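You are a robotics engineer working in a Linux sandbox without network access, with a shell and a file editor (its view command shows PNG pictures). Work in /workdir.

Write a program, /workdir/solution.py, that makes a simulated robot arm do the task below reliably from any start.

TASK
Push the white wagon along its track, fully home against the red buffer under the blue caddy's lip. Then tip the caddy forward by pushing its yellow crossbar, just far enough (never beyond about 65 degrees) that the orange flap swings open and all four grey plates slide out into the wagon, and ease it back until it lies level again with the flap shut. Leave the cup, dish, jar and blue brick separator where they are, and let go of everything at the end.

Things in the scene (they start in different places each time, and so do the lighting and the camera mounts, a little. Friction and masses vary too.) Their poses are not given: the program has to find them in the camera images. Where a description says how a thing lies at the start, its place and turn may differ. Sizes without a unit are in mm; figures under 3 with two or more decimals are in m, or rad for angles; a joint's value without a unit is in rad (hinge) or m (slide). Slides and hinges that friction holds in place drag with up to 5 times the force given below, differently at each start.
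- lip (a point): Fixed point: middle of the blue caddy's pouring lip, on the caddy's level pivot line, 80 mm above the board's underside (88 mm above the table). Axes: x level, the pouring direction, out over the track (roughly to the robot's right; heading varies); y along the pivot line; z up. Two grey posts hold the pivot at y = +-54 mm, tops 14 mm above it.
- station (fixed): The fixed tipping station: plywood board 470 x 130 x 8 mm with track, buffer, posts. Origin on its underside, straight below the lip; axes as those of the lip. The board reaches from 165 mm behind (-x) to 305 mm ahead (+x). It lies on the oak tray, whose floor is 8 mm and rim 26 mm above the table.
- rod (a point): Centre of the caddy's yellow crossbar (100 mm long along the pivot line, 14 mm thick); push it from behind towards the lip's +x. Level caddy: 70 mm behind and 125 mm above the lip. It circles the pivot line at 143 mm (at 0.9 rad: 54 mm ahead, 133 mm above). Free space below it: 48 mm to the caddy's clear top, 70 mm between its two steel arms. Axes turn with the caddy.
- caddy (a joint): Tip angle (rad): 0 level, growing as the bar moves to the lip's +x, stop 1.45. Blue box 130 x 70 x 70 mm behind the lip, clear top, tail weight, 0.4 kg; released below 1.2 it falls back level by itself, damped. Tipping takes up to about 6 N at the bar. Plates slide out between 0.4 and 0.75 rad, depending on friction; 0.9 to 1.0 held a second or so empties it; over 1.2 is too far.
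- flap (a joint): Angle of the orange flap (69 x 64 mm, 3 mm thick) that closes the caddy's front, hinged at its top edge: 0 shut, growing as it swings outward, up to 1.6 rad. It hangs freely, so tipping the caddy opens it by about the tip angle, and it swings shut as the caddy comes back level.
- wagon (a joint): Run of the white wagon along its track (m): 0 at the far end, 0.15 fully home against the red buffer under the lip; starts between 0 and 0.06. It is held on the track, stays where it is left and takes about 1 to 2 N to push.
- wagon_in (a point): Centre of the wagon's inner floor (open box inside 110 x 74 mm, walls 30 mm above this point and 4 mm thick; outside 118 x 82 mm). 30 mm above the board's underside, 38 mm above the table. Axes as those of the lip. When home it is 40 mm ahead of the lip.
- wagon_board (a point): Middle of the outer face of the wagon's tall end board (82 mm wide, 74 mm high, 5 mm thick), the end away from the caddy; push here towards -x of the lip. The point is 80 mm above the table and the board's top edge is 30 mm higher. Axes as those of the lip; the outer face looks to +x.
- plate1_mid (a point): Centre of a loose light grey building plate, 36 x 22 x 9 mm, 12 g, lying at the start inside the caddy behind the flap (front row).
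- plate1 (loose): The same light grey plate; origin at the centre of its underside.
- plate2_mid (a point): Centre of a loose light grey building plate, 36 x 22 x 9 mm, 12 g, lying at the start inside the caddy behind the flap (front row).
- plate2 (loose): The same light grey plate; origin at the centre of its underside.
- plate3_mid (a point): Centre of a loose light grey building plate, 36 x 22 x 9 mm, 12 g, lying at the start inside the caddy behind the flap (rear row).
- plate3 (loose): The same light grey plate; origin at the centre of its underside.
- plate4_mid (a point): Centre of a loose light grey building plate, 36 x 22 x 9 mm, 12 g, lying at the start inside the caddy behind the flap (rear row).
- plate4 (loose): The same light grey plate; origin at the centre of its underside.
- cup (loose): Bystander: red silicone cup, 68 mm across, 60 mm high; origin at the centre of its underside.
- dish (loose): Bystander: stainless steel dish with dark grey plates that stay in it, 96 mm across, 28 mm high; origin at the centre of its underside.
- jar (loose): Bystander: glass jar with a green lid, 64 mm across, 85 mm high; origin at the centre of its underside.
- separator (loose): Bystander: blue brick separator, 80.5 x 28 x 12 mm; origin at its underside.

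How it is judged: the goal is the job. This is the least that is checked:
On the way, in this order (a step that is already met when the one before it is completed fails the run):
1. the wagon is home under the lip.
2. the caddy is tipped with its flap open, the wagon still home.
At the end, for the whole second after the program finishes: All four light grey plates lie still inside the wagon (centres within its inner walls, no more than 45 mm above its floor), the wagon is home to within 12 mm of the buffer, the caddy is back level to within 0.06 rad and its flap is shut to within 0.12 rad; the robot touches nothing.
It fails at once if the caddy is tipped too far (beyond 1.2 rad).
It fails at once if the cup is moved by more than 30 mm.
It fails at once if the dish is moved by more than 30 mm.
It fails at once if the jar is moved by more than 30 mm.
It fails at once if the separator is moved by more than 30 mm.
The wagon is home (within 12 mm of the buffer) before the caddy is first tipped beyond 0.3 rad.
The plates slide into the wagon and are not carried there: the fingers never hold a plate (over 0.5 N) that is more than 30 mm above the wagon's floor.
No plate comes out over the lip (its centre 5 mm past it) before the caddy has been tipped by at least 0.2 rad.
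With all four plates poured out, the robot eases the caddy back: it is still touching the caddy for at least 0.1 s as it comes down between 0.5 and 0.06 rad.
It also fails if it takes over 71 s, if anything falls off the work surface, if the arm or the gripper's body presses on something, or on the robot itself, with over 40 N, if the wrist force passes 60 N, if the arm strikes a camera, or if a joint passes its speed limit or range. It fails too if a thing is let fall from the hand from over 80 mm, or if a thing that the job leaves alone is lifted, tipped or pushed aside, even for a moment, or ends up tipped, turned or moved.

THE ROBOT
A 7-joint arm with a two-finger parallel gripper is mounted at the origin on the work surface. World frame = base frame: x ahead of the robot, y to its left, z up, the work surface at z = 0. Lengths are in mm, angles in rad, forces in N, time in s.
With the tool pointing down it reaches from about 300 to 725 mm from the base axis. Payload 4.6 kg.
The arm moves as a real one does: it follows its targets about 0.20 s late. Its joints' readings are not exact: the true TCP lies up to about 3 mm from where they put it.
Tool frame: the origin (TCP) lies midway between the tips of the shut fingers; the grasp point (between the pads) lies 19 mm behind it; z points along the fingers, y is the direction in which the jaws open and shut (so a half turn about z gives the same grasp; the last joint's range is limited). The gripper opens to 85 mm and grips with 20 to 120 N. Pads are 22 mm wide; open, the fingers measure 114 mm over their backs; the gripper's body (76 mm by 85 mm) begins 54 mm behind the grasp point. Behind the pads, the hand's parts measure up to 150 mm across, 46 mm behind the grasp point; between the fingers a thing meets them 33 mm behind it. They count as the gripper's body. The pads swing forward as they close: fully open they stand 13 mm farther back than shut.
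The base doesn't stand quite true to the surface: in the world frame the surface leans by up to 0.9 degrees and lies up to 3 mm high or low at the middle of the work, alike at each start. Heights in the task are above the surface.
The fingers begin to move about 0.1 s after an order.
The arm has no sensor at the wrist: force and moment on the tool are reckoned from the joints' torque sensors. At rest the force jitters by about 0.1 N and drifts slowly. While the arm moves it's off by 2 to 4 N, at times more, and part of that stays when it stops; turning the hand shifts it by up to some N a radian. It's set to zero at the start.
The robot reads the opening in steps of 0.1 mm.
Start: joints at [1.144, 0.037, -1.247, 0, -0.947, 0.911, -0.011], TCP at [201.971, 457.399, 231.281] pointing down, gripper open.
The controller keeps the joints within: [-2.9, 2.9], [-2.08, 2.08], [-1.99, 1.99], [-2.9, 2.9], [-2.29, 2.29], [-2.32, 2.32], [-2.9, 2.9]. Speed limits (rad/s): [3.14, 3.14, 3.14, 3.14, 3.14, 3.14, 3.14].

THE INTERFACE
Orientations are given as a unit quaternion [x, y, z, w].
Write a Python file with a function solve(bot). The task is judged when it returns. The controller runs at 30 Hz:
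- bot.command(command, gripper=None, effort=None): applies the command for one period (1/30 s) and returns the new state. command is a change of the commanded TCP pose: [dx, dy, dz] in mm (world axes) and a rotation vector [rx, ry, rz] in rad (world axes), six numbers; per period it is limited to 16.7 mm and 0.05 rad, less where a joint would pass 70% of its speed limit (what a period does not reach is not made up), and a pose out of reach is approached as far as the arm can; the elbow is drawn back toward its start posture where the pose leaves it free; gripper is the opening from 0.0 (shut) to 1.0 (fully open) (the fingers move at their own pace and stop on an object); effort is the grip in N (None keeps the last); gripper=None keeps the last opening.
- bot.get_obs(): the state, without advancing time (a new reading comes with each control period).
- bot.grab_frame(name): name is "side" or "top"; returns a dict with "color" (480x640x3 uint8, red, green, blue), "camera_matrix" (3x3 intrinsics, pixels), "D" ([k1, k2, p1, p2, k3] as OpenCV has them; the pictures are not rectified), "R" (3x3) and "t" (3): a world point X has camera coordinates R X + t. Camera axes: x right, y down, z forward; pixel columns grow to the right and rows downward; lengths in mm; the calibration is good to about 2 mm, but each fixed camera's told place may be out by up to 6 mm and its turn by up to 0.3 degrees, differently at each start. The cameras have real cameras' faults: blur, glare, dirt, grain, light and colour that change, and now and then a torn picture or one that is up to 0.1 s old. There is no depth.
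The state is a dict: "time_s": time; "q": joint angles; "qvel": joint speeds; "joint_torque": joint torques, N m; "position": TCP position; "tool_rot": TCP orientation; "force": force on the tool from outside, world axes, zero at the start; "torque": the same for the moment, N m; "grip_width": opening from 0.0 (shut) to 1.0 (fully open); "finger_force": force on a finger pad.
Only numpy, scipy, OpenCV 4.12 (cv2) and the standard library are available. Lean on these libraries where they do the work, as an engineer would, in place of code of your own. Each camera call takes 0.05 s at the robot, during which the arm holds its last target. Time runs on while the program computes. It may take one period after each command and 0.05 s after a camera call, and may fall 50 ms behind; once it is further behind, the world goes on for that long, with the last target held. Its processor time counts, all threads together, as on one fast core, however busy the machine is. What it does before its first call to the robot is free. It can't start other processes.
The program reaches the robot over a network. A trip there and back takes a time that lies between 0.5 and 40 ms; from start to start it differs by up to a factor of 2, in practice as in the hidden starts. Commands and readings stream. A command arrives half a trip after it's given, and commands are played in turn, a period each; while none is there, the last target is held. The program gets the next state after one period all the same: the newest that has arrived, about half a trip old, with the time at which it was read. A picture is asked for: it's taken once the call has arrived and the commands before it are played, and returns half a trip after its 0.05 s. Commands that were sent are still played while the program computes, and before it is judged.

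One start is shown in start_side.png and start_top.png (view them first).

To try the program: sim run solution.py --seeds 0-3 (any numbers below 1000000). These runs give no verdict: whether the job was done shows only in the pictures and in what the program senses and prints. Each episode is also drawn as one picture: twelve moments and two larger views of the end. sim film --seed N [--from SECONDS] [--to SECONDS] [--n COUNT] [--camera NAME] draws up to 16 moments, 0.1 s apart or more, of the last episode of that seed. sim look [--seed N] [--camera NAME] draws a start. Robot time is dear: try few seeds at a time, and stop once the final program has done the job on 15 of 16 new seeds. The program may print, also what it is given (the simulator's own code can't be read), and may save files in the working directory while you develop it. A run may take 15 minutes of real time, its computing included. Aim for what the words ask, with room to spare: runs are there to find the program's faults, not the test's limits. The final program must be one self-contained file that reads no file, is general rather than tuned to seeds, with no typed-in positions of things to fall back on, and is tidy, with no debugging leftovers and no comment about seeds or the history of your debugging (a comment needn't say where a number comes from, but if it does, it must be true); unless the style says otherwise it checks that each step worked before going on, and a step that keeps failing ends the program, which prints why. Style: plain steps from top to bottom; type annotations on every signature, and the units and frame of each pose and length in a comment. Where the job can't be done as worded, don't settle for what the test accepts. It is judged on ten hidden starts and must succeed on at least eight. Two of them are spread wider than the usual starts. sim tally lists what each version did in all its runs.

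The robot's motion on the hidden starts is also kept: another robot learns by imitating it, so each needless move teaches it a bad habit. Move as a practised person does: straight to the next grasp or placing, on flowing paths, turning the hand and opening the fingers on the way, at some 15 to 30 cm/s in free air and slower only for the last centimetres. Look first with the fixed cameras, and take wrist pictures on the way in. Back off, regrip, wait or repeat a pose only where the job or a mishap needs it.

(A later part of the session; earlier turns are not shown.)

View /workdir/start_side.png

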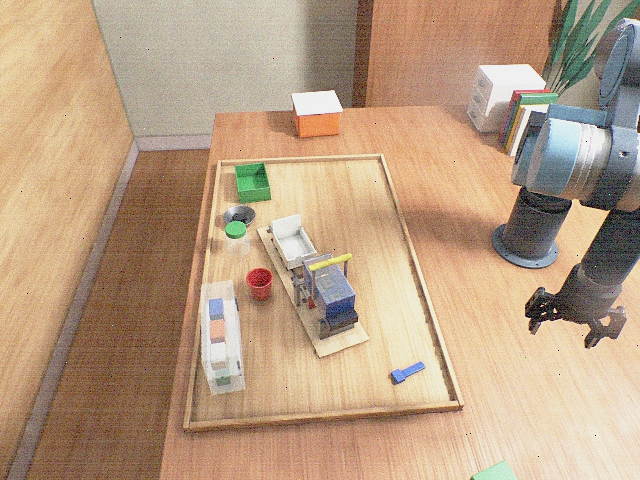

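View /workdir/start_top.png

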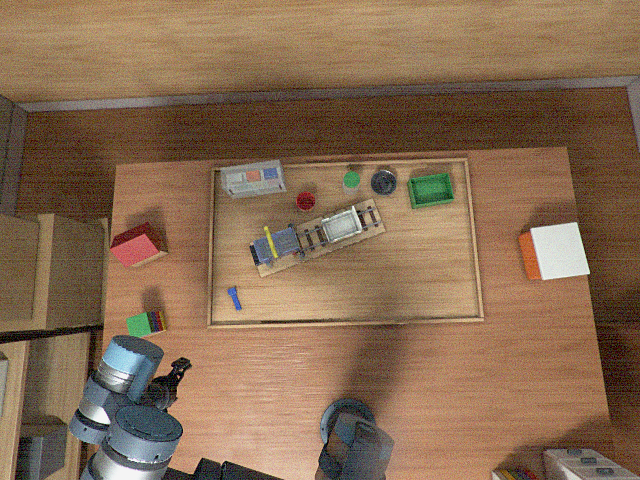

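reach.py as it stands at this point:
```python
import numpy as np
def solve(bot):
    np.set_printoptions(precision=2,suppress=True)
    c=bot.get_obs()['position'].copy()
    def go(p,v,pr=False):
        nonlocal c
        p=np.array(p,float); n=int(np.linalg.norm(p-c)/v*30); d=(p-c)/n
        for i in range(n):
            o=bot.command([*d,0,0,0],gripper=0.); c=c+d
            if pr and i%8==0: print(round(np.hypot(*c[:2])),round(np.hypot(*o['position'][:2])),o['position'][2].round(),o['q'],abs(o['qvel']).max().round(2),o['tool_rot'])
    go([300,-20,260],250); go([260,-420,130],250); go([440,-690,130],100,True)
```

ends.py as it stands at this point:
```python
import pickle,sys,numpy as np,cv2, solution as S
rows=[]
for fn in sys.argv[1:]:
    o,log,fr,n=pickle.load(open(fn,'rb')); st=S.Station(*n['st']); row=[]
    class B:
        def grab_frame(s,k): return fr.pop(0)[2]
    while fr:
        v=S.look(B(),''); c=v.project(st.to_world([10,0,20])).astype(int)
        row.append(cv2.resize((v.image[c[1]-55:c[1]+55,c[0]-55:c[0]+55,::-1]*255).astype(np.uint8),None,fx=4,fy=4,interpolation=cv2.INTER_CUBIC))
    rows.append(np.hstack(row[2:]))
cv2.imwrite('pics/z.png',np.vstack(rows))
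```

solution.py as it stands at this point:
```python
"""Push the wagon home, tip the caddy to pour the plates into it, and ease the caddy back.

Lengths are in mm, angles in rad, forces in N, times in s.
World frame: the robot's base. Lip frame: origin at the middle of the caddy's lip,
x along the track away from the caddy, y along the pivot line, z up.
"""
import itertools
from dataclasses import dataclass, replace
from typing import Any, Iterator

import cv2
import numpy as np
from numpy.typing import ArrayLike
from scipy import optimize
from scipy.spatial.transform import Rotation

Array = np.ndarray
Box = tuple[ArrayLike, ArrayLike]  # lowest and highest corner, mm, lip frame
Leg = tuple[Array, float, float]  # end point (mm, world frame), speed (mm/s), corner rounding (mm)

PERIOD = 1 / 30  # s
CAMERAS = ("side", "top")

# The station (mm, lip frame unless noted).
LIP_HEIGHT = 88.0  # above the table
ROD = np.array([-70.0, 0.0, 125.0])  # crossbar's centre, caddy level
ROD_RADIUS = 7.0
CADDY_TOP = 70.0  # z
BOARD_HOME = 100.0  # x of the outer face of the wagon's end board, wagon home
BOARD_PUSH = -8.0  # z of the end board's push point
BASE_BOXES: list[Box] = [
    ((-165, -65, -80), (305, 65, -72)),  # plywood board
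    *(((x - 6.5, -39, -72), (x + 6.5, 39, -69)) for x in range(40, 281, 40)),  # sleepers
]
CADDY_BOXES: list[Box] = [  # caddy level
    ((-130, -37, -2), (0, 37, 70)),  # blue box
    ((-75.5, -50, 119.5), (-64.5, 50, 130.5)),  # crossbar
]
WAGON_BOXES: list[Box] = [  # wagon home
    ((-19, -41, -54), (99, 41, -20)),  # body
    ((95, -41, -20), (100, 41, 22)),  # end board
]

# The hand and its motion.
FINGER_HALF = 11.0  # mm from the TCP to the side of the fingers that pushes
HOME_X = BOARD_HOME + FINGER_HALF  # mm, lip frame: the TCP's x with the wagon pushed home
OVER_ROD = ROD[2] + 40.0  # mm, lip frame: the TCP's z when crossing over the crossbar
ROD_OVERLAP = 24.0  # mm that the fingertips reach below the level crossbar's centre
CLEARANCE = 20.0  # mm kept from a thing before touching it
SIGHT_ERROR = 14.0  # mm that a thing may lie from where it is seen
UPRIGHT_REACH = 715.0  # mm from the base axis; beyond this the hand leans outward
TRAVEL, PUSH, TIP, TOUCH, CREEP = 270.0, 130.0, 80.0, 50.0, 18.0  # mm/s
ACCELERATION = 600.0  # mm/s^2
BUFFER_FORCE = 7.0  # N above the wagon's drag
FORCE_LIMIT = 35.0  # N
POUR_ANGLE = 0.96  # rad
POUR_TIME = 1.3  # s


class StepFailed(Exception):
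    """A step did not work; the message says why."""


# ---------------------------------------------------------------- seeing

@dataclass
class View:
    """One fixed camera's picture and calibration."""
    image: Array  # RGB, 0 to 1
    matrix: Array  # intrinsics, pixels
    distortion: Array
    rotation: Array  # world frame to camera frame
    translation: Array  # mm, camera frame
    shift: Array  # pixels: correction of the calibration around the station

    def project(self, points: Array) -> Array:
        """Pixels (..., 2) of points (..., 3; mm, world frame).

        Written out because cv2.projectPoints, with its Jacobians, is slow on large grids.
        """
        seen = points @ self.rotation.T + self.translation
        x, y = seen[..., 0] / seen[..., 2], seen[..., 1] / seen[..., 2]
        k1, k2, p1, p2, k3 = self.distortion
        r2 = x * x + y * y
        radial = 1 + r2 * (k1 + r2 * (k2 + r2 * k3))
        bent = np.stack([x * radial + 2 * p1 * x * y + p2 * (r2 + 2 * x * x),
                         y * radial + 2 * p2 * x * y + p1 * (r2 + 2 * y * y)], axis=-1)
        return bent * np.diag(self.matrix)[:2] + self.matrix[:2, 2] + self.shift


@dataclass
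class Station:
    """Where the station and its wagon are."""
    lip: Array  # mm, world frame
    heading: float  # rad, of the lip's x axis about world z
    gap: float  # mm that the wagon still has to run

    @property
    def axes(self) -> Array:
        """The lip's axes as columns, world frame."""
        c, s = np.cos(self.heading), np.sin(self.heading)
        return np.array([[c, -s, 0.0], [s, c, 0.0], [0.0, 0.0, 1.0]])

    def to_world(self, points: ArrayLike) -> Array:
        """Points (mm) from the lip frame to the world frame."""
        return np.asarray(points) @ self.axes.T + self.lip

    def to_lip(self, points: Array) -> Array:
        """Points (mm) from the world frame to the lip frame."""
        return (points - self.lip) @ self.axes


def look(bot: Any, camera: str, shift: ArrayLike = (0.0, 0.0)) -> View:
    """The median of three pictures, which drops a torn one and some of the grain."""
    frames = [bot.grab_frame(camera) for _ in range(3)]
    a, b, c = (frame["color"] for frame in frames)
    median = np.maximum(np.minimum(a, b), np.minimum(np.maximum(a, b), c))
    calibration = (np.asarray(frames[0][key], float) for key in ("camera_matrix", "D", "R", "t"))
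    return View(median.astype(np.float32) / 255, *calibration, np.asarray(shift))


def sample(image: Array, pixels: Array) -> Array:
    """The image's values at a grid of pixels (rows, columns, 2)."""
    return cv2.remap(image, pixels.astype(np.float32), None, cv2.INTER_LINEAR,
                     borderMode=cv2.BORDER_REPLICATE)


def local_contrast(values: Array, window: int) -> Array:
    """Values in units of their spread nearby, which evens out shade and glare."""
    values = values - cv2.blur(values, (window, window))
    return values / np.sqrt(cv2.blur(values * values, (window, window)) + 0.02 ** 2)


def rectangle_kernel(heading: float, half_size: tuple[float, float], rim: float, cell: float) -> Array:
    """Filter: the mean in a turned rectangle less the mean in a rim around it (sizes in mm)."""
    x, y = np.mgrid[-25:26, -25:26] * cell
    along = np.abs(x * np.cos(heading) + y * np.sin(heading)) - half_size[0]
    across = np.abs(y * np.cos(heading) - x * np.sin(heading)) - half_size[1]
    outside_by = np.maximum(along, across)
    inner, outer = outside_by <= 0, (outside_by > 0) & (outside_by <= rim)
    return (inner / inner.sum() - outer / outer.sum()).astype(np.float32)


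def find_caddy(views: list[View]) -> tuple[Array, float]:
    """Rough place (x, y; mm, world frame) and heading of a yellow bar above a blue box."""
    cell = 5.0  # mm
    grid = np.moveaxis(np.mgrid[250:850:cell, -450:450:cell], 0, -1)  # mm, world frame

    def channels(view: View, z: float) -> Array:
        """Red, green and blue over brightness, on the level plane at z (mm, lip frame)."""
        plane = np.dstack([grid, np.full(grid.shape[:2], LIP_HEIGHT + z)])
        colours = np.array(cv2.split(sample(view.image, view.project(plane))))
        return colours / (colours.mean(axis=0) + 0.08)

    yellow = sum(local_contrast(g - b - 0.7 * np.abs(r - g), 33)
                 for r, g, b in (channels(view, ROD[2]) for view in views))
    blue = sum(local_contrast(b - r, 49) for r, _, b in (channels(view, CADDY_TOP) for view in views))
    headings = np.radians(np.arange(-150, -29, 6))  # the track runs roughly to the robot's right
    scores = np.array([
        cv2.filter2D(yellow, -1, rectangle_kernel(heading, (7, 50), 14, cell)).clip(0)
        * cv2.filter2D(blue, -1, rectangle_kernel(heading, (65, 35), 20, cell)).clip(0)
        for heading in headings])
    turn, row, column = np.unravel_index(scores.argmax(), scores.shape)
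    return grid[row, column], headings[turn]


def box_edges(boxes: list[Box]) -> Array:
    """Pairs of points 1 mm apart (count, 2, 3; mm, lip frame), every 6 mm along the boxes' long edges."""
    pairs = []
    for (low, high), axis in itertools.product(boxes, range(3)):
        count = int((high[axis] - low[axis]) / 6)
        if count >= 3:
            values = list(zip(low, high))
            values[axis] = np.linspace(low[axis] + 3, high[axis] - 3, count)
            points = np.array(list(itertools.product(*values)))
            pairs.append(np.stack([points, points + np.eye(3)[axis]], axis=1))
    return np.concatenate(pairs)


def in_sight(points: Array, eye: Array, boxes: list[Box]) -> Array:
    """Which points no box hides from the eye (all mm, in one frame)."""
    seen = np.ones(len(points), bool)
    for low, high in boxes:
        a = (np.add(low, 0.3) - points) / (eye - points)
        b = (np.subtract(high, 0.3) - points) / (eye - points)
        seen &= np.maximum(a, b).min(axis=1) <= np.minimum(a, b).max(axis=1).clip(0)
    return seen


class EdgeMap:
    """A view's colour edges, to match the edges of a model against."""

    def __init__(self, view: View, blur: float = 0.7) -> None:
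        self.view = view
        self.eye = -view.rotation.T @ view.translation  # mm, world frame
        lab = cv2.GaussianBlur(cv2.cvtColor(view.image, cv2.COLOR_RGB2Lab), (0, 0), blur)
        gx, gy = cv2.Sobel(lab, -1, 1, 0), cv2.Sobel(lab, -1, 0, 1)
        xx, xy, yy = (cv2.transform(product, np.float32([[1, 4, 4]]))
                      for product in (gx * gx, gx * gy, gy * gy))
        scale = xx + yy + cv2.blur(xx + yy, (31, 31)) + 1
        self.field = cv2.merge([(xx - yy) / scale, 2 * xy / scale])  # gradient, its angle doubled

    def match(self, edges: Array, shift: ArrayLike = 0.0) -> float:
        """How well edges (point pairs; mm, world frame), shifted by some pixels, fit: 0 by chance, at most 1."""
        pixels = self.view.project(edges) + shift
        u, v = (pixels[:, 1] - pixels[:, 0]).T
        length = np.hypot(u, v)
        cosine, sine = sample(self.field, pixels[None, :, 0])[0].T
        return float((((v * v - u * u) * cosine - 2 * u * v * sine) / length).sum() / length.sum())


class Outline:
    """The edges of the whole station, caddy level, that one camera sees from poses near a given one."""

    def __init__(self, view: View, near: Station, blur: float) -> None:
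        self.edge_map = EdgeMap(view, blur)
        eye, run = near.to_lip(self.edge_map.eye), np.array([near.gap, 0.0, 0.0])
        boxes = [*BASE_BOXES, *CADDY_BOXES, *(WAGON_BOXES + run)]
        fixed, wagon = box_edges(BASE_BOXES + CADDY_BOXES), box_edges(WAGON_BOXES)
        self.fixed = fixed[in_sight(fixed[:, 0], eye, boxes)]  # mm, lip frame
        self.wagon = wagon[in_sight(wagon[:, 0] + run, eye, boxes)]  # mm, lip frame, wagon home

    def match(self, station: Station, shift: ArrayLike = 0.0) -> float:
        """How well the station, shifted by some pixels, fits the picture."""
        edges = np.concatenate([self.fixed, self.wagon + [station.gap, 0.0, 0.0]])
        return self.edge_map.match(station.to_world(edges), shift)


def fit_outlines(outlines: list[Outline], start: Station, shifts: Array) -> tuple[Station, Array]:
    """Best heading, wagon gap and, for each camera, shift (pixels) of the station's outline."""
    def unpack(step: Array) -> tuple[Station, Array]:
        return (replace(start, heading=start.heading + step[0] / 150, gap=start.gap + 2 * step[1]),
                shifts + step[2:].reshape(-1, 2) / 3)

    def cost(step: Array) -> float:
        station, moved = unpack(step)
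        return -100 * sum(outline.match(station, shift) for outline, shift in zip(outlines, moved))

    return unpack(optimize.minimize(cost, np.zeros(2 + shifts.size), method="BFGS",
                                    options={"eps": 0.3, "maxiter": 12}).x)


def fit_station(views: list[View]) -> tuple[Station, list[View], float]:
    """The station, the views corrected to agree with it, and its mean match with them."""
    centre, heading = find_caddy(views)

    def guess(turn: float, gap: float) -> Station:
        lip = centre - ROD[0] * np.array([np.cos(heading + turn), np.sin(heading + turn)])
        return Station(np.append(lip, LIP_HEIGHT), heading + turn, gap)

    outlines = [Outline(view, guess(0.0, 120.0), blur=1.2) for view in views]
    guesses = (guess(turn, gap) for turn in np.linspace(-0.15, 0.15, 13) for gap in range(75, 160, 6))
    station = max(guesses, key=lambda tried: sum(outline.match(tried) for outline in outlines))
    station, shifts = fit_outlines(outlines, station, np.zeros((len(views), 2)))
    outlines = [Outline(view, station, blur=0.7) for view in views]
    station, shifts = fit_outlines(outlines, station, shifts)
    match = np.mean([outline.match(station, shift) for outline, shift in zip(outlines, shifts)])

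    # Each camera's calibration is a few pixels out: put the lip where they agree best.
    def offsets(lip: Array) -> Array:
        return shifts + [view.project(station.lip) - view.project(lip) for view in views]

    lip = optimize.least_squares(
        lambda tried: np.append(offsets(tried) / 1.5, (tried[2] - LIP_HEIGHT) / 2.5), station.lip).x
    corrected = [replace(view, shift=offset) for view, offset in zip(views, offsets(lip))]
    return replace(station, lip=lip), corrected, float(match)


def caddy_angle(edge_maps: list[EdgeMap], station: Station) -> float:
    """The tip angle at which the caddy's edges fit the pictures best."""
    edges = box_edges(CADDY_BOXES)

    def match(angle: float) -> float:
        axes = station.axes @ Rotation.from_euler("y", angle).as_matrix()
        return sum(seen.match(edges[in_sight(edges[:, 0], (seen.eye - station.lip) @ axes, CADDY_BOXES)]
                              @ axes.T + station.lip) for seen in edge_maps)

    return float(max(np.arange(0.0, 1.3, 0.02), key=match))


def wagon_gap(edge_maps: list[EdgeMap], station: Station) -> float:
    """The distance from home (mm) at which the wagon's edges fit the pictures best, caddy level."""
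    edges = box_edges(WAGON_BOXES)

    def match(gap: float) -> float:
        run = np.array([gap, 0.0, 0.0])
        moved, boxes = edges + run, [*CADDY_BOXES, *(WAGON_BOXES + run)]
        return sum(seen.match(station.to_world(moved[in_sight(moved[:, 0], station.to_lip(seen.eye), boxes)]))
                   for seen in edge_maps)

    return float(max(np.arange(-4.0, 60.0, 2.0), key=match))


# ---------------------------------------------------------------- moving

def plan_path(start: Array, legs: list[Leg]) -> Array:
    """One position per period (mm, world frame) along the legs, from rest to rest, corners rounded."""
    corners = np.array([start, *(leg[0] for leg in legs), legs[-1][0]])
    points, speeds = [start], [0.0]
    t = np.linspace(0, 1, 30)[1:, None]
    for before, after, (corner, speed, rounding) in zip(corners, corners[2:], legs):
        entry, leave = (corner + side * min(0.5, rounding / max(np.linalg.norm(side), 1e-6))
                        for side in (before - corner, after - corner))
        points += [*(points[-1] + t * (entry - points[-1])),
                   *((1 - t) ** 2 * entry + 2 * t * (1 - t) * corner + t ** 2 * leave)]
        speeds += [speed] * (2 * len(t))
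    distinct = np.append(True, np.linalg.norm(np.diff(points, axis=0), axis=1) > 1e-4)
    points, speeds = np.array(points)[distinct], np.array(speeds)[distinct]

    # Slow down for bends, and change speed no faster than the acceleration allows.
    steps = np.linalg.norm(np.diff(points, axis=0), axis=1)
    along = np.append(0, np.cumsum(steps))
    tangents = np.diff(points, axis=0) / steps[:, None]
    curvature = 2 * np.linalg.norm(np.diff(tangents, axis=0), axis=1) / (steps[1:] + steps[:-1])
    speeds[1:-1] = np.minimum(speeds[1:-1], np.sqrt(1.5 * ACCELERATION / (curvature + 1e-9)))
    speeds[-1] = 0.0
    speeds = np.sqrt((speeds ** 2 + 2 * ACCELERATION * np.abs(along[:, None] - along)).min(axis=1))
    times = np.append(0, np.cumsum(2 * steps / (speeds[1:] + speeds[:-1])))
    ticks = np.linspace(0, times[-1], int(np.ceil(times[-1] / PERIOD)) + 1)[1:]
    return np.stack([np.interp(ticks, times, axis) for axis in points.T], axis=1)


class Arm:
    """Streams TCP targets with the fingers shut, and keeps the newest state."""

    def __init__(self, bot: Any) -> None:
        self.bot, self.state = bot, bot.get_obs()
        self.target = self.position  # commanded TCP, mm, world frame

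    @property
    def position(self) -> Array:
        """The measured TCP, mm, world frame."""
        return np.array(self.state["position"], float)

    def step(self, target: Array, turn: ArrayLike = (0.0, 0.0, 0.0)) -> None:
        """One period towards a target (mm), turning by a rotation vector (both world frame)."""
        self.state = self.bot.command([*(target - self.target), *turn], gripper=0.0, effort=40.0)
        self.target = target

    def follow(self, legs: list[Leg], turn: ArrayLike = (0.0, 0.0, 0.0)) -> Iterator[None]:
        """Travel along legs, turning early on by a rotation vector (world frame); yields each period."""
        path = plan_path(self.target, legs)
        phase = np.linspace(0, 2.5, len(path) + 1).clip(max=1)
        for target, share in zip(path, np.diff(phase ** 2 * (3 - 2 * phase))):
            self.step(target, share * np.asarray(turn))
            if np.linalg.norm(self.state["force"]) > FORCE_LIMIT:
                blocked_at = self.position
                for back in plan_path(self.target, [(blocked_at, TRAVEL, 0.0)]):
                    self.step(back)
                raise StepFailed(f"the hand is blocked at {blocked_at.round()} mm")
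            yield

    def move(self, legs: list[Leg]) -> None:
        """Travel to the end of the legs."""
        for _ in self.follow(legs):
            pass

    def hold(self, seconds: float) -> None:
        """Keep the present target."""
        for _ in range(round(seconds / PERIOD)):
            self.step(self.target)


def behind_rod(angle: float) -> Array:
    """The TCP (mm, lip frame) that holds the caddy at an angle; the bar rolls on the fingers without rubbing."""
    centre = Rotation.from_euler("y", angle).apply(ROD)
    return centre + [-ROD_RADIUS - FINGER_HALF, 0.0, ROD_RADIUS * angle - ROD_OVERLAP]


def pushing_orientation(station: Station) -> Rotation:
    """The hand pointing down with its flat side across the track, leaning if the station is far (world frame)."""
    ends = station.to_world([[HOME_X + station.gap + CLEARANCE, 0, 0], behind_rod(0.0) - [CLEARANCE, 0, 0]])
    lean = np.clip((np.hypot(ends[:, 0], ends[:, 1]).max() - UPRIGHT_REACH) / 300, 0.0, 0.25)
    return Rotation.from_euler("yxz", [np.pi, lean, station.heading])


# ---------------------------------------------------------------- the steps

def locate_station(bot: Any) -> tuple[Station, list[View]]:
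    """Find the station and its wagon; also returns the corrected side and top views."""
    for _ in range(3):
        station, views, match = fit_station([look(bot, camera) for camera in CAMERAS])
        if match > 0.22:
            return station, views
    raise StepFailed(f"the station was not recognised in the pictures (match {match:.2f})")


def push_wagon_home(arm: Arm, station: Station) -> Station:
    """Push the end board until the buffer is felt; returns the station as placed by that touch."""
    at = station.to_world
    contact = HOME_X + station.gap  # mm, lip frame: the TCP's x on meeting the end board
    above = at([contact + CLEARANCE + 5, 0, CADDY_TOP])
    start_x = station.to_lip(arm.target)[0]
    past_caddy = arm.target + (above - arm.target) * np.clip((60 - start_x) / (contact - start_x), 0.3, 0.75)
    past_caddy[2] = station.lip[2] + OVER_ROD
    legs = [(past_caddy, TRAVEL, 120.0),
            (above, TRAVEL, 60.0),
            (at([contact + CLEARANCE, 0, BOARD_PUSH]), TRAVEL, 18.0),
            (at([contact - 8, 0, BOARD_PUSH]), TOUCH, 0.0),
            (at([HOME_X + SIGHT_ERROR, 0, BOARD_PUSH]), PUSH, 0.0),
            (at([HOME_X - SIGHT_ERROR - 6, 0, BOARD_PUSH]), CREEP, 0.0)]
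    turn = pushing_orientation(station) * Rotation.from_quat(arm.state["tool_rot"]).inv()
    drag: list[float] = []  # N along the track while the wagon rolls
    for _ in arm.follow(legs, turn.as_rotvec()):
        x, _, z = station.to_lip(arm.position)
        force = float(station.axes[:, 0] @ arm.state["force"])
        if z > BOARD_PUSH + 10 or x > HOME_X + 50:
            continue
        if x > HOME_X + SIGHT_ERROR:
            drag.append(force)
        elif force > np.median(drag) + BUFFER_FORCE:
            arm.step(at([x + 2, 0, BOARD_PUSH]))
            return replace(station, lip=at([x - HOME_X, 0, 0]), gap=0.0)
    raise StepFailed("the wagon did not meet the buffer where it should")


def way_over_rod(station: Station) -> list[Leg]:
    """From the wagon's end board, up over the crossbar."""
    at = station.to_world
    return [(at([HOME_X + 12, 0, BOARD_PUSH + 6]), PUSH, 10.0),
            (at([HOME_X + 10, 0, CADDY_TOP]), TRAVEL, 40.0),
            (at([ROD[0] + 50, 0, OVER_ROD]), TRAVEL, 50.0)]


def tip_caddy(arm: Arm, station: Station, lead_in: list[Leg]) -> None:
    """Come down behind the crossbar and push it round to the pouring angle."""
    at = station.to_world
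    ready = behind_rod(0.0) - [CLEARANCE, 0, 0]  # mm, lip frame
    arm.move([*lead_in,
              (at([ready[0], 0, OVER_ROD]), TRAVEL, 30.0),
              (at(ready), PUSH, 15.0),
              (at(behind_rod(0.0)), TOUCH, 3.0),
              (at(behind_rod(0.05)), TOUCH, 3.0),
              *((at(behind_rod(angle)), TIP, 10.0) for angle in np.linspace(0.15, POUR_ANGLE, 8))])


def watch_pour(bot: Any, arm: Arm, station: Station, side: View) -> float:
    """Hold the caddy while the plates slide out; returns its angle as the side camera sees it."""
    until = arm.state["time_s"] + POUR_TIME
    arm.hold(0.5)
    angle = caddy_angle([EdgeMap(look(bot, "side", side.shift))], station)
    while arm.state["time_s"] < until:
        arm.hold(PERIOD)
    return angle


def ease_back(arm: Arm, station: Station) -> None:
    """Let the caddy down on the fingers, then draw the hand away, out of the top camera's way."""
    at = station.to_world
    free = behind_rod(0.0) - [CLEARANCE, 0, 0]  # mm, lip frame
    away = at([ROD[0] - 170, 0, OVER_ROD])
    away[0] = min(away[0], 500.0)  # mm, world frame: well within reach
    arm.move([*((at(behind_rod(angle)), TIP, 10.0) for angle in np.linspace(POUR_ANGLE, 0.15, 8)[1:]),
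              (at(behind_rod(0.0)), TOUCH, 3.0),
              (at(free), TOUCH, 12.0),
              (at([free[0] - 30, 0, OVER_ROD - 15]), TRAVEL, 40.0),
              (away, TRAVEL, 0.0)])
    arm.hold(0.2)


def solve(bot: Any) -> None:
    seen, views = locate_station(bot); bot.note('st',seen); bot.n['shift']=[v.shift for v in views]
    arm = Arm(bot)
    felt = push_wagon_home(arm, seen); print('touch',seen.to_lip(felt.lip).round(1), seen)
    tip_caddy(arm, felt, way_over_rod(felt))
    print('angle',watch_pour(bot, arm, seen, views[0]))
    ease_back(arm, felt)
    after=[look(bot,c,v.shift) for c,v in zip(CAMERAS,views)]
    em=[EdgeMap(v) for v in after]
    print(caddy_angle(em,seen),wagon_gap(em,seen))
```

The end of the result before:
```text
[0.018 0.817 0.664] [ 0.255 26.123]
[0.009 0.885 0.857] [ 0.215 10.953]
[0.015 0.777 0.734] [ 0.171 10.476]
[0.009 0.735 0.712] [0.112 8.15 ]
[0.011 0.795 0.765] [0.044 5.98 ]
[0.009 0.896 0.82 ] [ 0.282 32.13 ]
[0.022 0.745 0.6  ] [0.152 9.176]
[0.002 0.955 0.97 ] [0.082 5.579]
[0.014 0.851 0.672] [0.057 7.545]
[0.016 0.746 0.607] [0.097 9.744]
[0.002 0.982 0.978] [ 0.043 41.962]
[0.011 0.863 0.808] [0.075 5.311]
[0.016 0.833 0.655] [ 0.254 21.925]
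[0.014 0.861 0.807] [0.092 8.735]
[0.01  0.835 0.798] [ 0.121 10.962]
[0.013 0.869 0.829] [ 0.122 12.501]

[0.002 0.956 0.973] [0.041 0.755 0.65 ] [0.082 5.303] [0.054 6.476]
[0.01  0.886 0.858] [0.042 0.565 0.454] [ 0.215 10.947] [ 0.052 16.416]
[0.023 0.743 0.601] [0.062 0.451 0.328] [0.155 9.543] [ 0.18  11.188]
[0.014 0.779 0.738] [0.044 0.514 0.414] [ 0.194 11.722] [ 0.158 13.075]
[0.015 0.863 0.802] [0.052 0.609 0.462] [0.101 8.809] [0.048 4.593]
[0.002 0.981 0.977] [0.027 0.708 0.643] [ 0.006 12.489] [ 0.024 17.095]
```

```bash
cd /workdir; python3 - <<'E'
s=open('solution.py').read()
s=s.replace('''TRAVEL, PUSH, TIP, TOUCH, CREEP = 270.0, 130.0, 80.0, 50.0, 18.0  # mm/s''','''TRAVEL, PUSH, TIP, TOUCH, CREEP = 270.0, 130.0, 85.0, 50.0, 18.0  # mm/s''')
s=s.replace('''BUFFER_FORCE = 7.0  # N above the wagon's drag
''','''STOP_FORCE = 7.0  # N of added resistance which says that the pushed thing has met a stop
''').replace("BUFFER_FORCE","STOP_FORCE")
s=s.replace('''POUR_ANGLE = 0.96  # rad
POUR_TIME = 1.3  # s
''','''POUR_ANGLE = 0.94  # rad
SLIDE_ANGLE = 0.75  # rad by which the plates slide, whatever their friction
POUR_TIME = 1.2  # s
''')
s=s.replace('''    return float(max(np.arange(-4.0, 60.0, 2.0), key=match))
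''','''    return float(max(np.arange(-4.0, 60.0, 2.0), key=match))


def wagon_clutter(top: View, station: Station) -> float:
    """Fine detail on the wagon's floor, relative to the contrast of the whole station."""
    def brightness(xs: Array, half_width: float, z: float) -> Array:
        """The picture on a level patch (mm, lip frame)."""
        x, y = np.meshgrid(xs, np.arange(-half_width, half_width + 1, 2.0))
        points = station.to_world(np.dstack([x, y, np.full(x.shape, z)]))
        return sample(top.image, top.project(points)).mean(axis=2)

    floor = brightness(station.gap + np.arange(12.0, 86.0, 2.0), 28.0, -44.0)
    detail = cv2.GaussianBlur(floor, (0, 0), 1) - cv2.GaussianBlur(floor, (0, 0), 3)
    return float(np.median(np.abs(detail)) / brightness(np.arange(0.0, 300.0, 2.0), 50.0, -70.0).std())
''')
i=s.index('def tip_caddy')
s=s[:i]+'''def tip_caddy(arm: Arm, station: Station, lead_in: list[Leg]) -> float:
    """Come down behind the crossbar and push it round, ever slower; returns the angle held.

    The push ends early if the hanging flap comes down on the heap of poured plates.
    """
    at = station.to_world
    ready = behind_rod(0.0) - [CLEARANCE, 0, 0]  # mm, lip frame
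    angles = np.linspace(0.15, POUR_ANGLE, 9)
    speeds = np.interp(angles, [0.5, POUR_ANGLE], [TIP, 0.6 * TOUCH])
    legs = [*lead_in,
            (at([ready[0], 0, OVER_ROD]), TRAVEL, 30.0),
            (at(ready), PUSH, 15.0),
            (at(behind_rod(0.0)), TOUCH, 3.0),
            (at(behind_rod(0.05)), TOUCH, 3.0),
            *((at(behind_rod(angle)), speed, 10.0) for angle, speed in zip(angles, speeds))]
    arc_x = [behind_rod(angle)[0] for angle in angles]  # mm, lip frame
    behind_bar, least = False, np.inf
    for _ in arm.follow(legs):
        x = station.to_lip(arm.position)[0]
        behind_bar |= x < ROD[0]
        angle = float(np.interp(x, arc_x, angles))
        if behind_bar and angle > 0.6:
            resistance = -float(station.axes[:, 0] @ arm.state["force"])
            least = min(least, resistance)
            if resistance > least + STOP_FORCE:
                angle -= 0.01
                arm.step(at(behind_rod(angle)))
                return angle
    return POUR_ANGLE


def watch_pour(bot: Any, arm: Arm, station: Station, side: View) -> float:
    """Hold the caddy while the plates slide out; returns its angle as the side camera sees it."""
    until = arm.state["time_s"] + POUR_TIME
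    arm.hold(0.4)
    angle = caddy_angle([EdgeMap(look(bot, "side", side.shift))], station)
    while arm.state["time_s"] < until:
        arm.hold(PERIOD)
    return angle


def ease_back(arm: Arm, station: Station, held: float) -> None:
    """Let the caddy down on the fingers from the angle held, then draw the hand out of the top camera's way."""
    at = station.to_world
    free = behind_rod(0.0) - [CLEARANCE, 0, 0]  # mm, lip frame
    away = at([ROD[0] - 170, 0, OVER_ROD])
    away[0] = min(away[0], 500.0)  # mm, world frame: well within reach
    arm.move([*((at(behind_rod(angle)), TIP, 10.0) for angle in np.linspace(held, 0.15, 8)[1:]),
              (at(behind_rod(0.0)), TOUCH, 3.0),
              (at(free), TOUCH, 12.0),
              (at([free[0] - 30, 0, OVER_ROD - 15]), TRAVEL, 40.0),
              (away, TRAVEL, 0.0)])
    arm.hold(0.2)


def pour_fault(bot: Any, station: Station, before: list[View], tipped: float) -> str | None:
    """Why the pour should be repeated, if it should; fails if the wagon is no longer home."""
    after = [look(bot, camera, view.shift) for camera, view in zip(CAMERAS, before)]
    edge_maps = [EdgeMap(view) for view in after]
    gap, rest_angle = wagon_gap(edge_maps, station), caddy_angle(edge_maps, station)
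    if gap > 10.0:
        raise StepFailed(f"the wagon stands {gap:.0f} mm from the buffer")
    if tipped < SLIDE_ANGLE:
        return f"the caddy tipped only {tipped:.2f} rad"
    if rest_angle > 0.05:
        return f"the caddy came back only to {rest_angle:.2f} rad"
    if wagon_clutter(after[1], replace(station, gap=gap)) < 1.3 * wagon_clutter(before[1], station):
        return "no plates are seen in the wagon"
    return None


def do_job(bot: Any) -> None:
    """Find the station, push the wagon home, and pour; a pour that went wrong is repeated once."""
    seen, views = locate_station(bot)
    arm = Arm(bot)
    felt = push_wagon_home(arm, seen)
    for lead_in in (way_over_rod(felt), []):
        held = tip_caddy(arm, felt, lead_in)
        tipped = watch_pour(bot, arm, seen, views[0])
        ease_back(arm, felt, held)
        fault = pour_fault(bot, seen, views, tipped)
        if fault is None:
            print(f"Done: wagon home and loaded, caddy tipped to {tipped:.2f} rad and level again.")
            return
        print(f"The pour went wrong: {fault}.")
    raise StepFailed("the pour went wrong twice")


def solve(bot: Any) -> None:
    """Do the job, or print why it was given up."""
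    try:
        do_job(bot)
    except StepFailed as failure:
        print(f"Stopped: {failure}.")
'''
open('solution.py','w').write(s)
w=open('wrap.txt').read()
w=w.replace("def solve(bot):","""_ls=locate_station
def locate_station(b):
    s,v=_ls(b); b.note('st',s); b.n['shift']=[x.shift for x in v]; print(s.lip.round(),round(s.heading,2),round(s.gap)); return s,v
def solve(bot):""")
open('wrap.txt','w').write(w)
E
cat > t6.py <<'E'
import pickle,glob,numpy as np,cv2,sys, solution as S
from dataclasses import replace
class B:
    def __init__(s,fr): s.fr=fr
    def grab_frame(s,k): return s.fr.pop(0)
rows=[]
for fn in sys.argv[1:]:
    o,log,fr,n=pickle.load(open(fn,'rb')); st=S.Station(*n['st']); b=B([f[2] for f in fr])
    V=[S.look(b,'',n['shift'][i]) for i in (0,1,0,0,1)]
    F=np.array([l[1]['force'] for l in log])@st.axes; k=fr[6][1]; P=st.to_lip(np.array([l[1]['position'] for l in log]))
    j=np.argmax(F[:k-90,0])
    em=[S.EdgeMap(v) for v in V[3:]]
    print(fn[-10:],st.lip.round(),'clutter %.3f %.3f'%(S.wagon_clutter(V[1],st),S.wagon_clutter(V[4],replace(st,gap=0))),'touch %.1f %.0fN'%(P[j,0]-S.HOME_X,F[j,0]),'hold F %.1f peak %.1f travel %.1f'%(F[k-1,0],F[k-45:k,0].min(),P[k-1,0]-P[j,0]+S.HOME_X-S.behind_rod(S.POUR_ANGLE)[0]),S.wagon_gap(em,st),S.caddy_angle(em,st))
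    row=[]
    for v,c in ((V[3],[-10,0,30]),(V[4],[-10,0,0])):
        c=v.project(st.to_world(c)).astype(int)
        r=46; im=v.image[c[1]-r:c[1]+r,c[0]-r:c[0]+r,::-1]; lo,hi=np.percentile(im,[1,99.5]); im=((im-lo)/(hi-lo)).clip(0,1)**.8
        row.append(cv2.resize((im*255).astype(np.uint8),None,fx=5,fy=5,interpolation=cv2.INTER_CUBIC))
    rows.append(np.hstack(row))
if len(rows)%2: rows.append(rows[0]*0)
cv2.imwrite('pics/z.png',np.vstack([np.hstack(rows[i:i+2]) for i in range(0,len(rows),2)]))
E
python3 t6.py data/r_*; mv data/r_* old; cat solution.py wrap.txt > dev.py;  sim run dev.py --seeds 100-107 | grep -v drawn; python3 t6.py data/r_*
```

View /workdir/pics/z.png

```text
787234.pkl [494. 102.  87.] clutter 0.010 0.154 touch 3.5 17N hold F -13.3 peak -13.3 travel 1.8 2.0 0.0
828621.pkl [511. 170.  89.] clutter 0.039 0.115 touch 3.0 14N hold F -6.2 peak -10.1 travel 2.4 0.0 0.0
861915.pkl [613. 155.  88.] clutter 0.082 0.140 touch -1.4 21N hold F -2.7 peak -7.2 travel 2.3 0.0 0.0
451183.pkl [625. 118.  87.] clutter 0.055 0.077 touch 6.1 20N hold F -8.3 peak -8.3 travel 1.8 0.0 0.0
119616.pkl [537.  79.  89.] clutter 0.074 0.182 touch -0.1 21N hold F -3.7 peak -6.0 travel 2.4 2.0 0.0
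192544.pkl [511.  67.  88.] clutter 0.027 0.145 touch -2.9 21N hold F -6.7 peak -6.7 travel 2.0 -2.0 0.0
seed 100: ran (26.99 s, 0.62 s of it while the program computed)
  peaks (forces smoothed over 0.04 s; joint_speed as a share of its limit): {'wrist_N': 15.22, 'joint_speed': 0.24}
  printed:
    [581.  97.  87.] -1.91 127
    The pour went wrong: no plates are seen in the wagon.
    The pour went wrong: no plates are seen in the wagon.
    Stopped: the pour went wrong twice.
    /workdir/data/r_1799221343742429692.pkl
seed 101: ran (17.77 s, 0.65 s of it while the program computed)
  peaks (forces smoothed over 0.04 s; joint_speed as a share of its limit): {'wrist_N': 16.82, 'joint_speed': 0.31}
  printed:
    [493.  85.  89.] -1.5 138
    Done: wagon home and loaded, caddy tipped to 0.92 rad and level again.
    /workdir/data/r_1799221328042958248.pkl
seed 102: ran (18.22 s, 0.67 s of it while the program computed)
  peaks (forces smoothed over 0.04 s; joint_speed as a share of its limit): {'wrist_N': 13.82, 'joint_speed': 0.25}
  printed:
    [635.  66.  90.] -1.72 129
    Done: wagon home and loaded, caddy tipped to 0.92 rad and level again.
    /workdir/data/r_1799221324967446395.pkl
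seed 103: ran (17.35 s, 0.57 s of it while the program computed)
  peaks (forces smoothed over 0.04 s; joint_speed as a share of its limit): {'wrist_N': 17.36, 'joint_speed': 0.34}
  printed:
    [492.   1.  89.] -1.29 110
    Done: wagon home and loaded, caddy tipped to 0.92 rad and level again.
    /workdir/data/r_1799221322899165653.pkl
seed 104: ran (17.67 s, 0.65 s of it while the program computed)
  peaks (forces smoothed over 0.04 s; joint_speed as a share of its limit): {'wrist_N': 18.54, 'joint_speed': 0.26}
  printed:
    [537.  56.  89.] -1.86 129
    Done: wagon home and loaded, caddy tipped to 0.92 rad and level again.
    /workdir/data/r_1799221352492057880.pkl
seed 105: ran (17.73 s, 0.45 s of it while the program computed)
  peaks (forces smoothed over 0.04 s; joint_speed as a share of its limit): {'wrist_N': 14.68, 'joint_speed': 0.28}
  printed:
    [623.  50.  90.] -1.57 132
    Done: wagon home and loaded, caddy tipped to 0.92 rad and level again.
    /workdir/data/r_1799221354586037360.pkl
seed 106: ran (18.01 s, 0.73 s of it while the program computed)
  peaks (forces smoothed over 0.04 s; joint_speed as a share of its limit): {'wrist_N': 17.33, 'joint_speed': 0.29}
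  printed:
    [520.  74.  88.] -1.6 145
    Done: wagon home and loaded, caddy tipped to 0.92 rad and level again.
    /workdir/data/r_1799221357679416450.pkl
seed 107: ran (17.61 s, 0.63 s of it while the program computed)
  peaks (forces smoothed over 0.04 s; joint_speed as a share of its limit): {'wrist_N': 16.67, 'joint_speed': 0.32}
  printed:
    [487. 159.  87.] -1.39 129
    Done: wagon home and loaded, caddy tipped to 0.90 rad and level again.
    /workdir/data/r_1799221371660299913.pkl
8 run
165653.pkl [492.   1.  89.] clutter 0.042 0.116 touch 6.3 18N hold F -4.8 peak -6.5 travel -0.3 2.0 0.0
446395.pkl [635.  66.  90.] clutter 0.061 0.169 touch -2.0 17N hold F -3.8 peak -5.4 travel -0.3 -2.0 0.0
958248.pkl [493.  85.  89.] clutter 0.056 0.149 touch -3.2 20N hold F -2.2 peak -5.0 travel -0.3 0.0 0.0
429692.pkl [581.  97.  87.] clutter 0.073 0.084 touch -5.1 17N hold F -4.5 peak -4.5 travel -0.3 0.0 0.0
057880.pkl [537.  56.  89.] clutter 0.078 0.155 touch -1.8 20N hold F -4.0 peak -5.0 travel -0.3 -2.0 0.0
037360.pkl [623.  50.  90.] clutter 0.057 0.129 touch 2.3 18N hold F -2.5 peak -4.6 travel -0.3 2.0 0.0
416450.pkl [520.  74.  88.] clutter 0.046 0.103 touch -3.6 21N hold F -1.3 peak -3.5 travel -0.3 6.0 0.0
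299913.pkl [487. 159.  87.] clutter 0.071 0.143 touch -4.0 18N hold F -4.8 peak -6.5 travel -0.3 0.0 0.0
```

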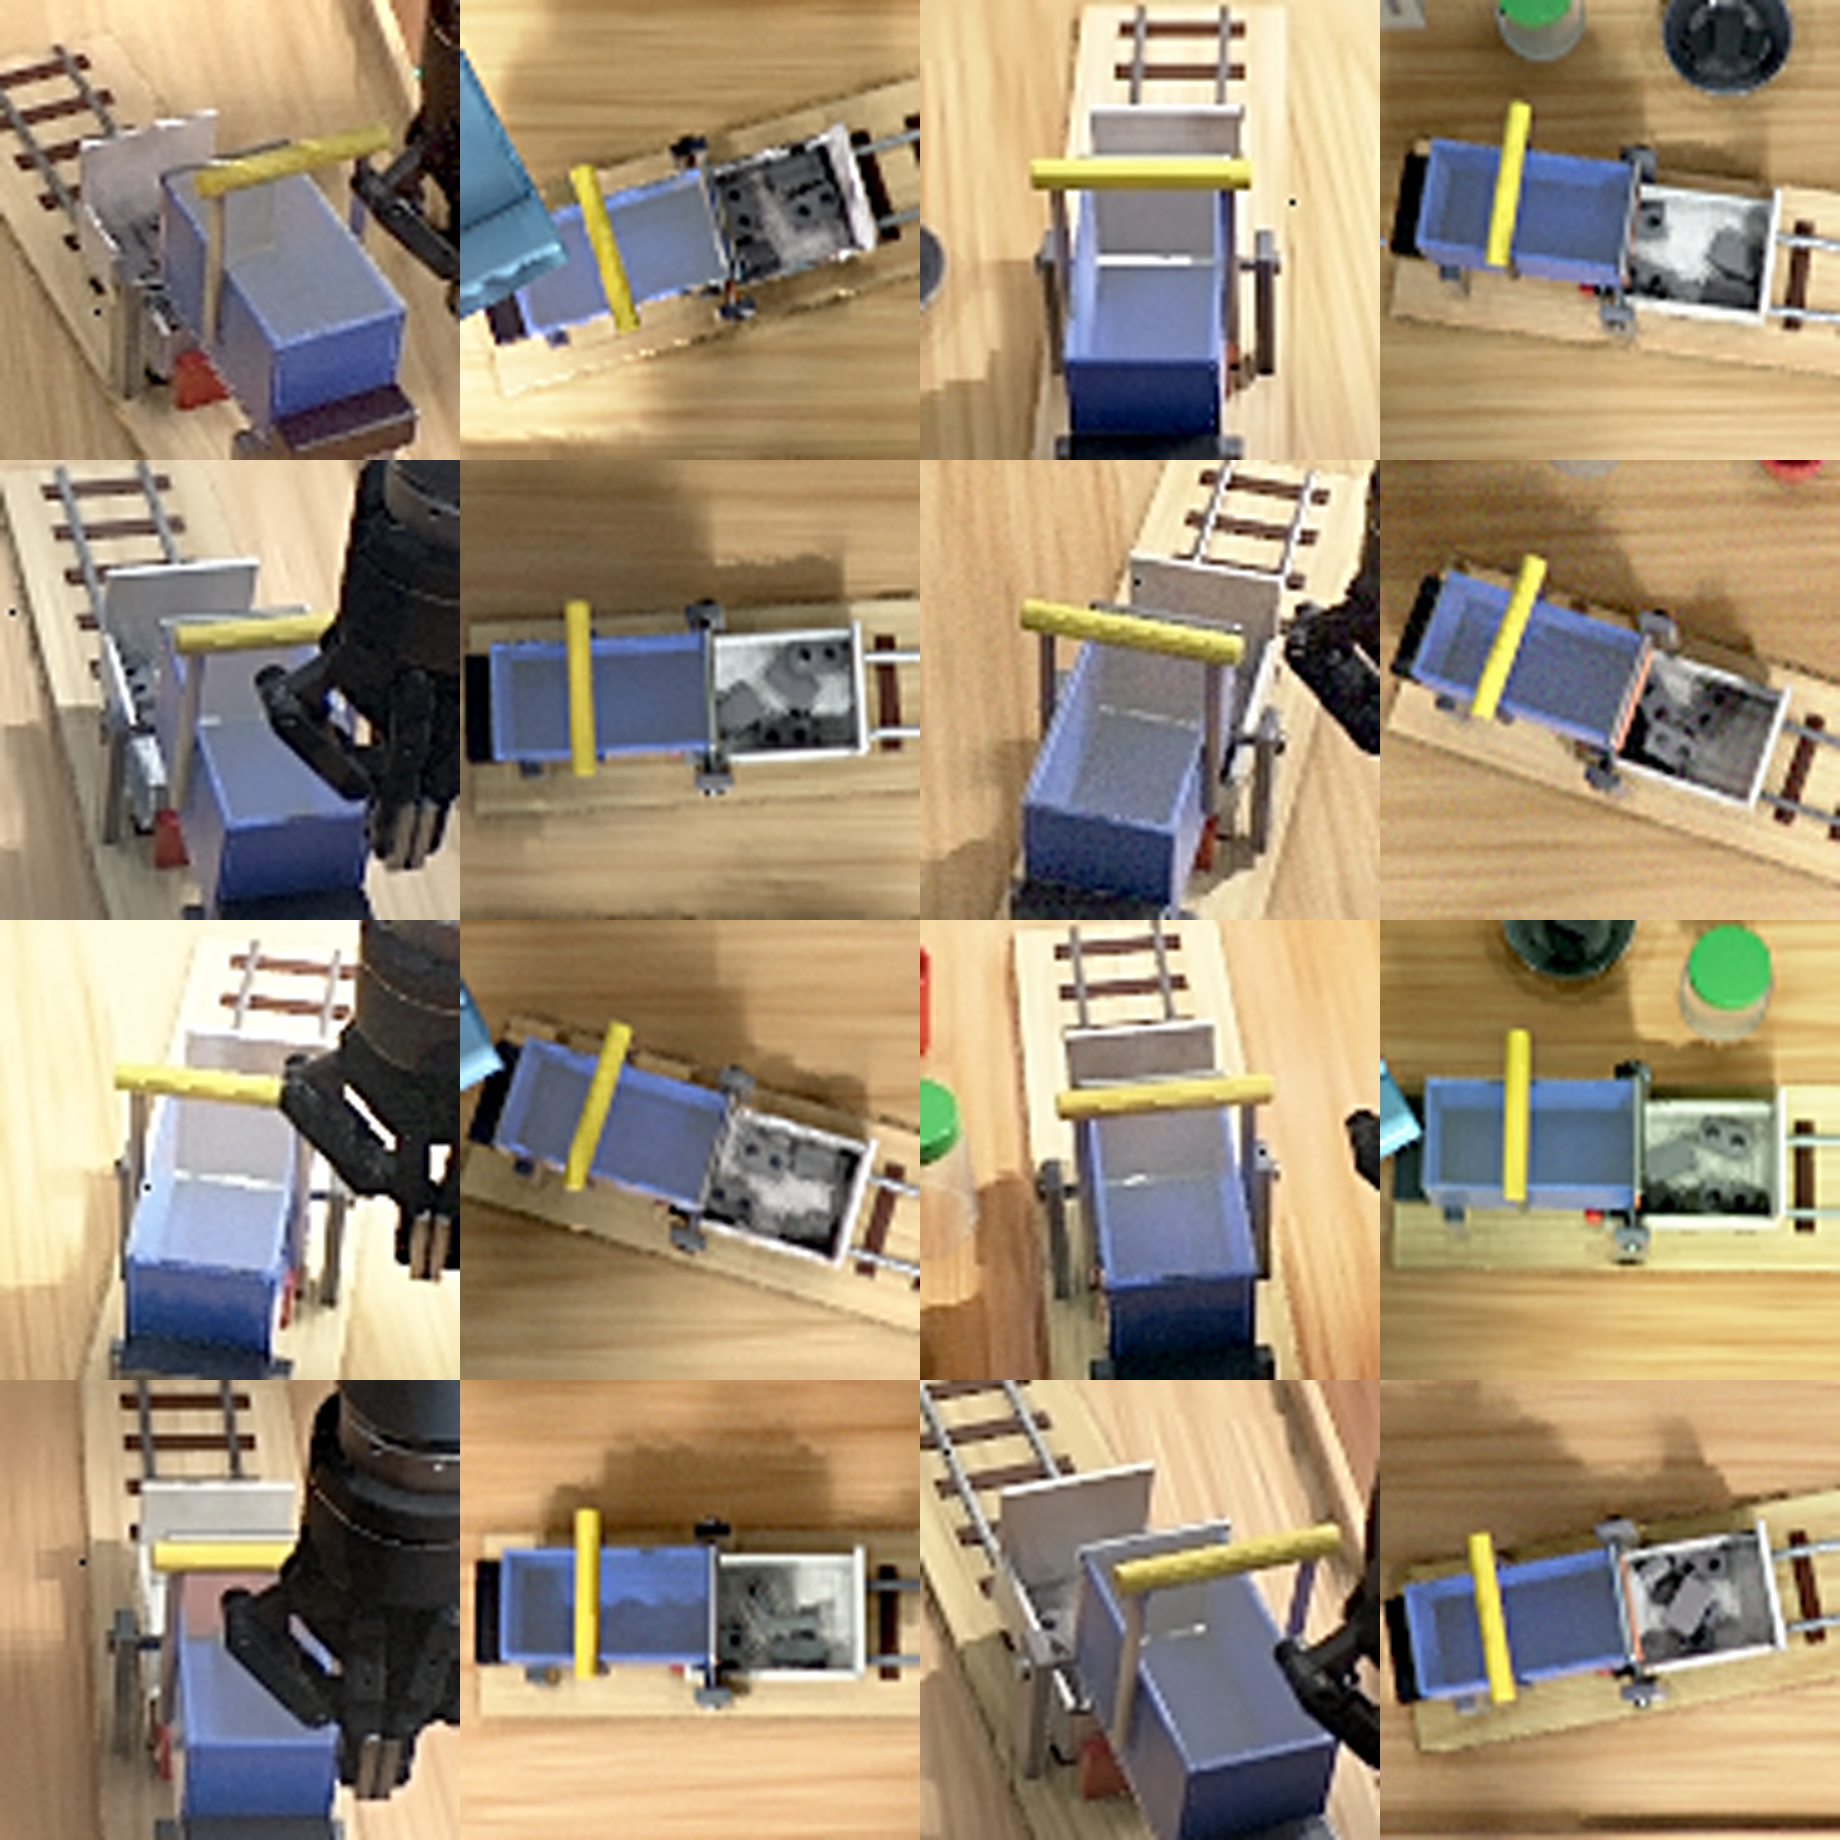

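```bash
cd /workdir; cat > t7.py <<'E'
import pickle,glob,numpy as np,cv2,sys, solution as S
np.set_printoptions(suppress=True,linewidth=200,precision=2)
def patch(v,st,x0,x1,hy,z):
    X,Y=np.meshgrid(x0+np.arange(0,round(x1-x0),2.),np.arange(-hy,hy+1,2.))
    return S.sample(v.image,v.project(st.to_world(np.dstack([X,Y,0*X+z])))).mean(2)
def clutter(v,st,g):
    p=patch(v,st,12+g,86+g,28,-44); big=patch(v,st,10+g,104+g,42,-20); ref=np.percentile(big,95)
    d=cv2.GaussianBlur(p,(0,0),1)-cv2.GaussianBlur(p,(0,0),3)
    return np.array([np.median(abs(d))/p.mean(), p.mean()/ref, 1-p.mean()/ref])
class B:
    def __init__(s,fr): s.fr=fr
    def grab_frame(s,k): return s.fr.pop(0)
R=[]
for fn in sys.argv[1:]:
    o,log,fr,n=pickle.load(open(fn,'rb'))
    if 'shift' not in n: continue
    st=S.Station(*n['st']); b=B([f[2] for f in fr])
    V=[S.look(b,'',n['shift'][i]) for i in (0,1,0,0,1)]
    a,c=clutter(V[1],st,st.gap),clutter(V[4],st,0)
    F=np.array([l[1]['force'] for l in log])@st.axes; k=fr[6][1]; P=st.to_lip(np.array([l[1]['position'] for l in log])); j=np.argmax(F[:k-90,0]); x=P[:,0]-P[j,0]+S.HOME_X
    e=fr[9][1]; xs=[S.behind_rod(t)[0] for t in (.85,.75,.65,.55,.45,.35,.25,.15,.08,0.03,-.06,-.1)]
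    fs=np.convolve(F[:,0],np.ones(3)/3,'same'); dn=np.array([fs[k+np.argmax(x[k:e]<t)] for t in xs])
    print(fn[-10:],c/a,S.wagon_gap([S.EdgeMap(V[4])],st),S.wagon_gap([S.EdgeMap(V[3])],st),'down',(dn[-2:].mean()-dn).round(1))
E
python3 t7.py old/r_* data/r_*
```

```text
787234.pkl [21.25  0.79  5.62] 6.0 2.0 down [ 1.2  1.9  2.6  2.2  2.   2.6  3.3  3.5  2.9  1.3 -0.   0. ]
828621.pkl [4.38 0.64 3.8 ] -2.0 0.0 down [-0.3  0.7  0.7  1.6  2.1  2.   3.   4.7  3.6  0.8 -0.1  0.1]
861915.pkl [2.68 0.61 2.14] 0.0 0.0 down [-0.1  1.4  1.3  1.   1.1  0.4  0.6  1.2  2.   2.4  0.1 -0.1]
451183.pkl [3.22 0.66 2.19] 0.0 4.0 down [ 0.3  0.4  0.6  0.4  0.7  1.2  0.7  2.3  2.2  1.9 -0.   0. ]
119616.pkl [3.51 0.71 2.85] 0.0 4.0 down [ 1.8  2.7  2.1  1.8  2.4  1.7  1.9  2.6  3.   2.   0.  -0. ]
192544.pkl [13.65  0.72 15.4 ] -2.0 4.0 down [ 0.5  1.6  2.3  2.6  1.9  2.   1.6  2.4  2.5  1.9  0.1 -0.1]
165653.pkl [4.92 0.63 2.61] 0.0 4.0 down [ 1.2  1.6  1.4  2.2  2.5  2.4  1.6  1.4  1.4  1.2 -0.3  0.3]
446395.pkl [4.1  0.76 2.96] -2.0 -2.0 down [ 1.8  2.2  2.6  3.3  2.7  3.   2.9  3.4  2.7  2.1  0.2 -0.2]
958248.pkl [3.96 0.64 3.15] 0.0 2.0 down [ 1.9  1.9  2.6  1.7  2.4  1.9  2.4  2.9  2.3  2.  -0.1  0.1]
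429692.pkl [1.92 0.64 2.03] 0.0 0.0 down [ 2.2  2.4  1.9  2.   1.6  2.9  3.1  3.1  3.3  2.6 -0.1  0.1]
057880.pkl [3.35 0.66 3.34] 0.0 20.0 down [ 2.   2.2  2.6  2.7  2.4  2.3  3.2  3.3  3.4  2.1  0.  -0. ]
037360.pkl [3.92 0.68 3.03] 0.0 4.0 down [ 0.6  0.3  0.9  1.5  1.1  1.3  1.8  3.2  2.1  2.3  0.1 -0.1]
416450.pkl [3.54 0.71 1.99] 6.0 6.0 down [ 1.6  2.4  2.   2.3  2.5  2.7  1.8  2.8  2.7  2.7 -0.   0. ]
299913.pkl [3.05 0.65 2.72] 0.0 0.0 down [-0.6  0.2  1.1  1.4  1.4  0.7  0.7  0.7  1.5  0.8  0.1 -0.1]
```

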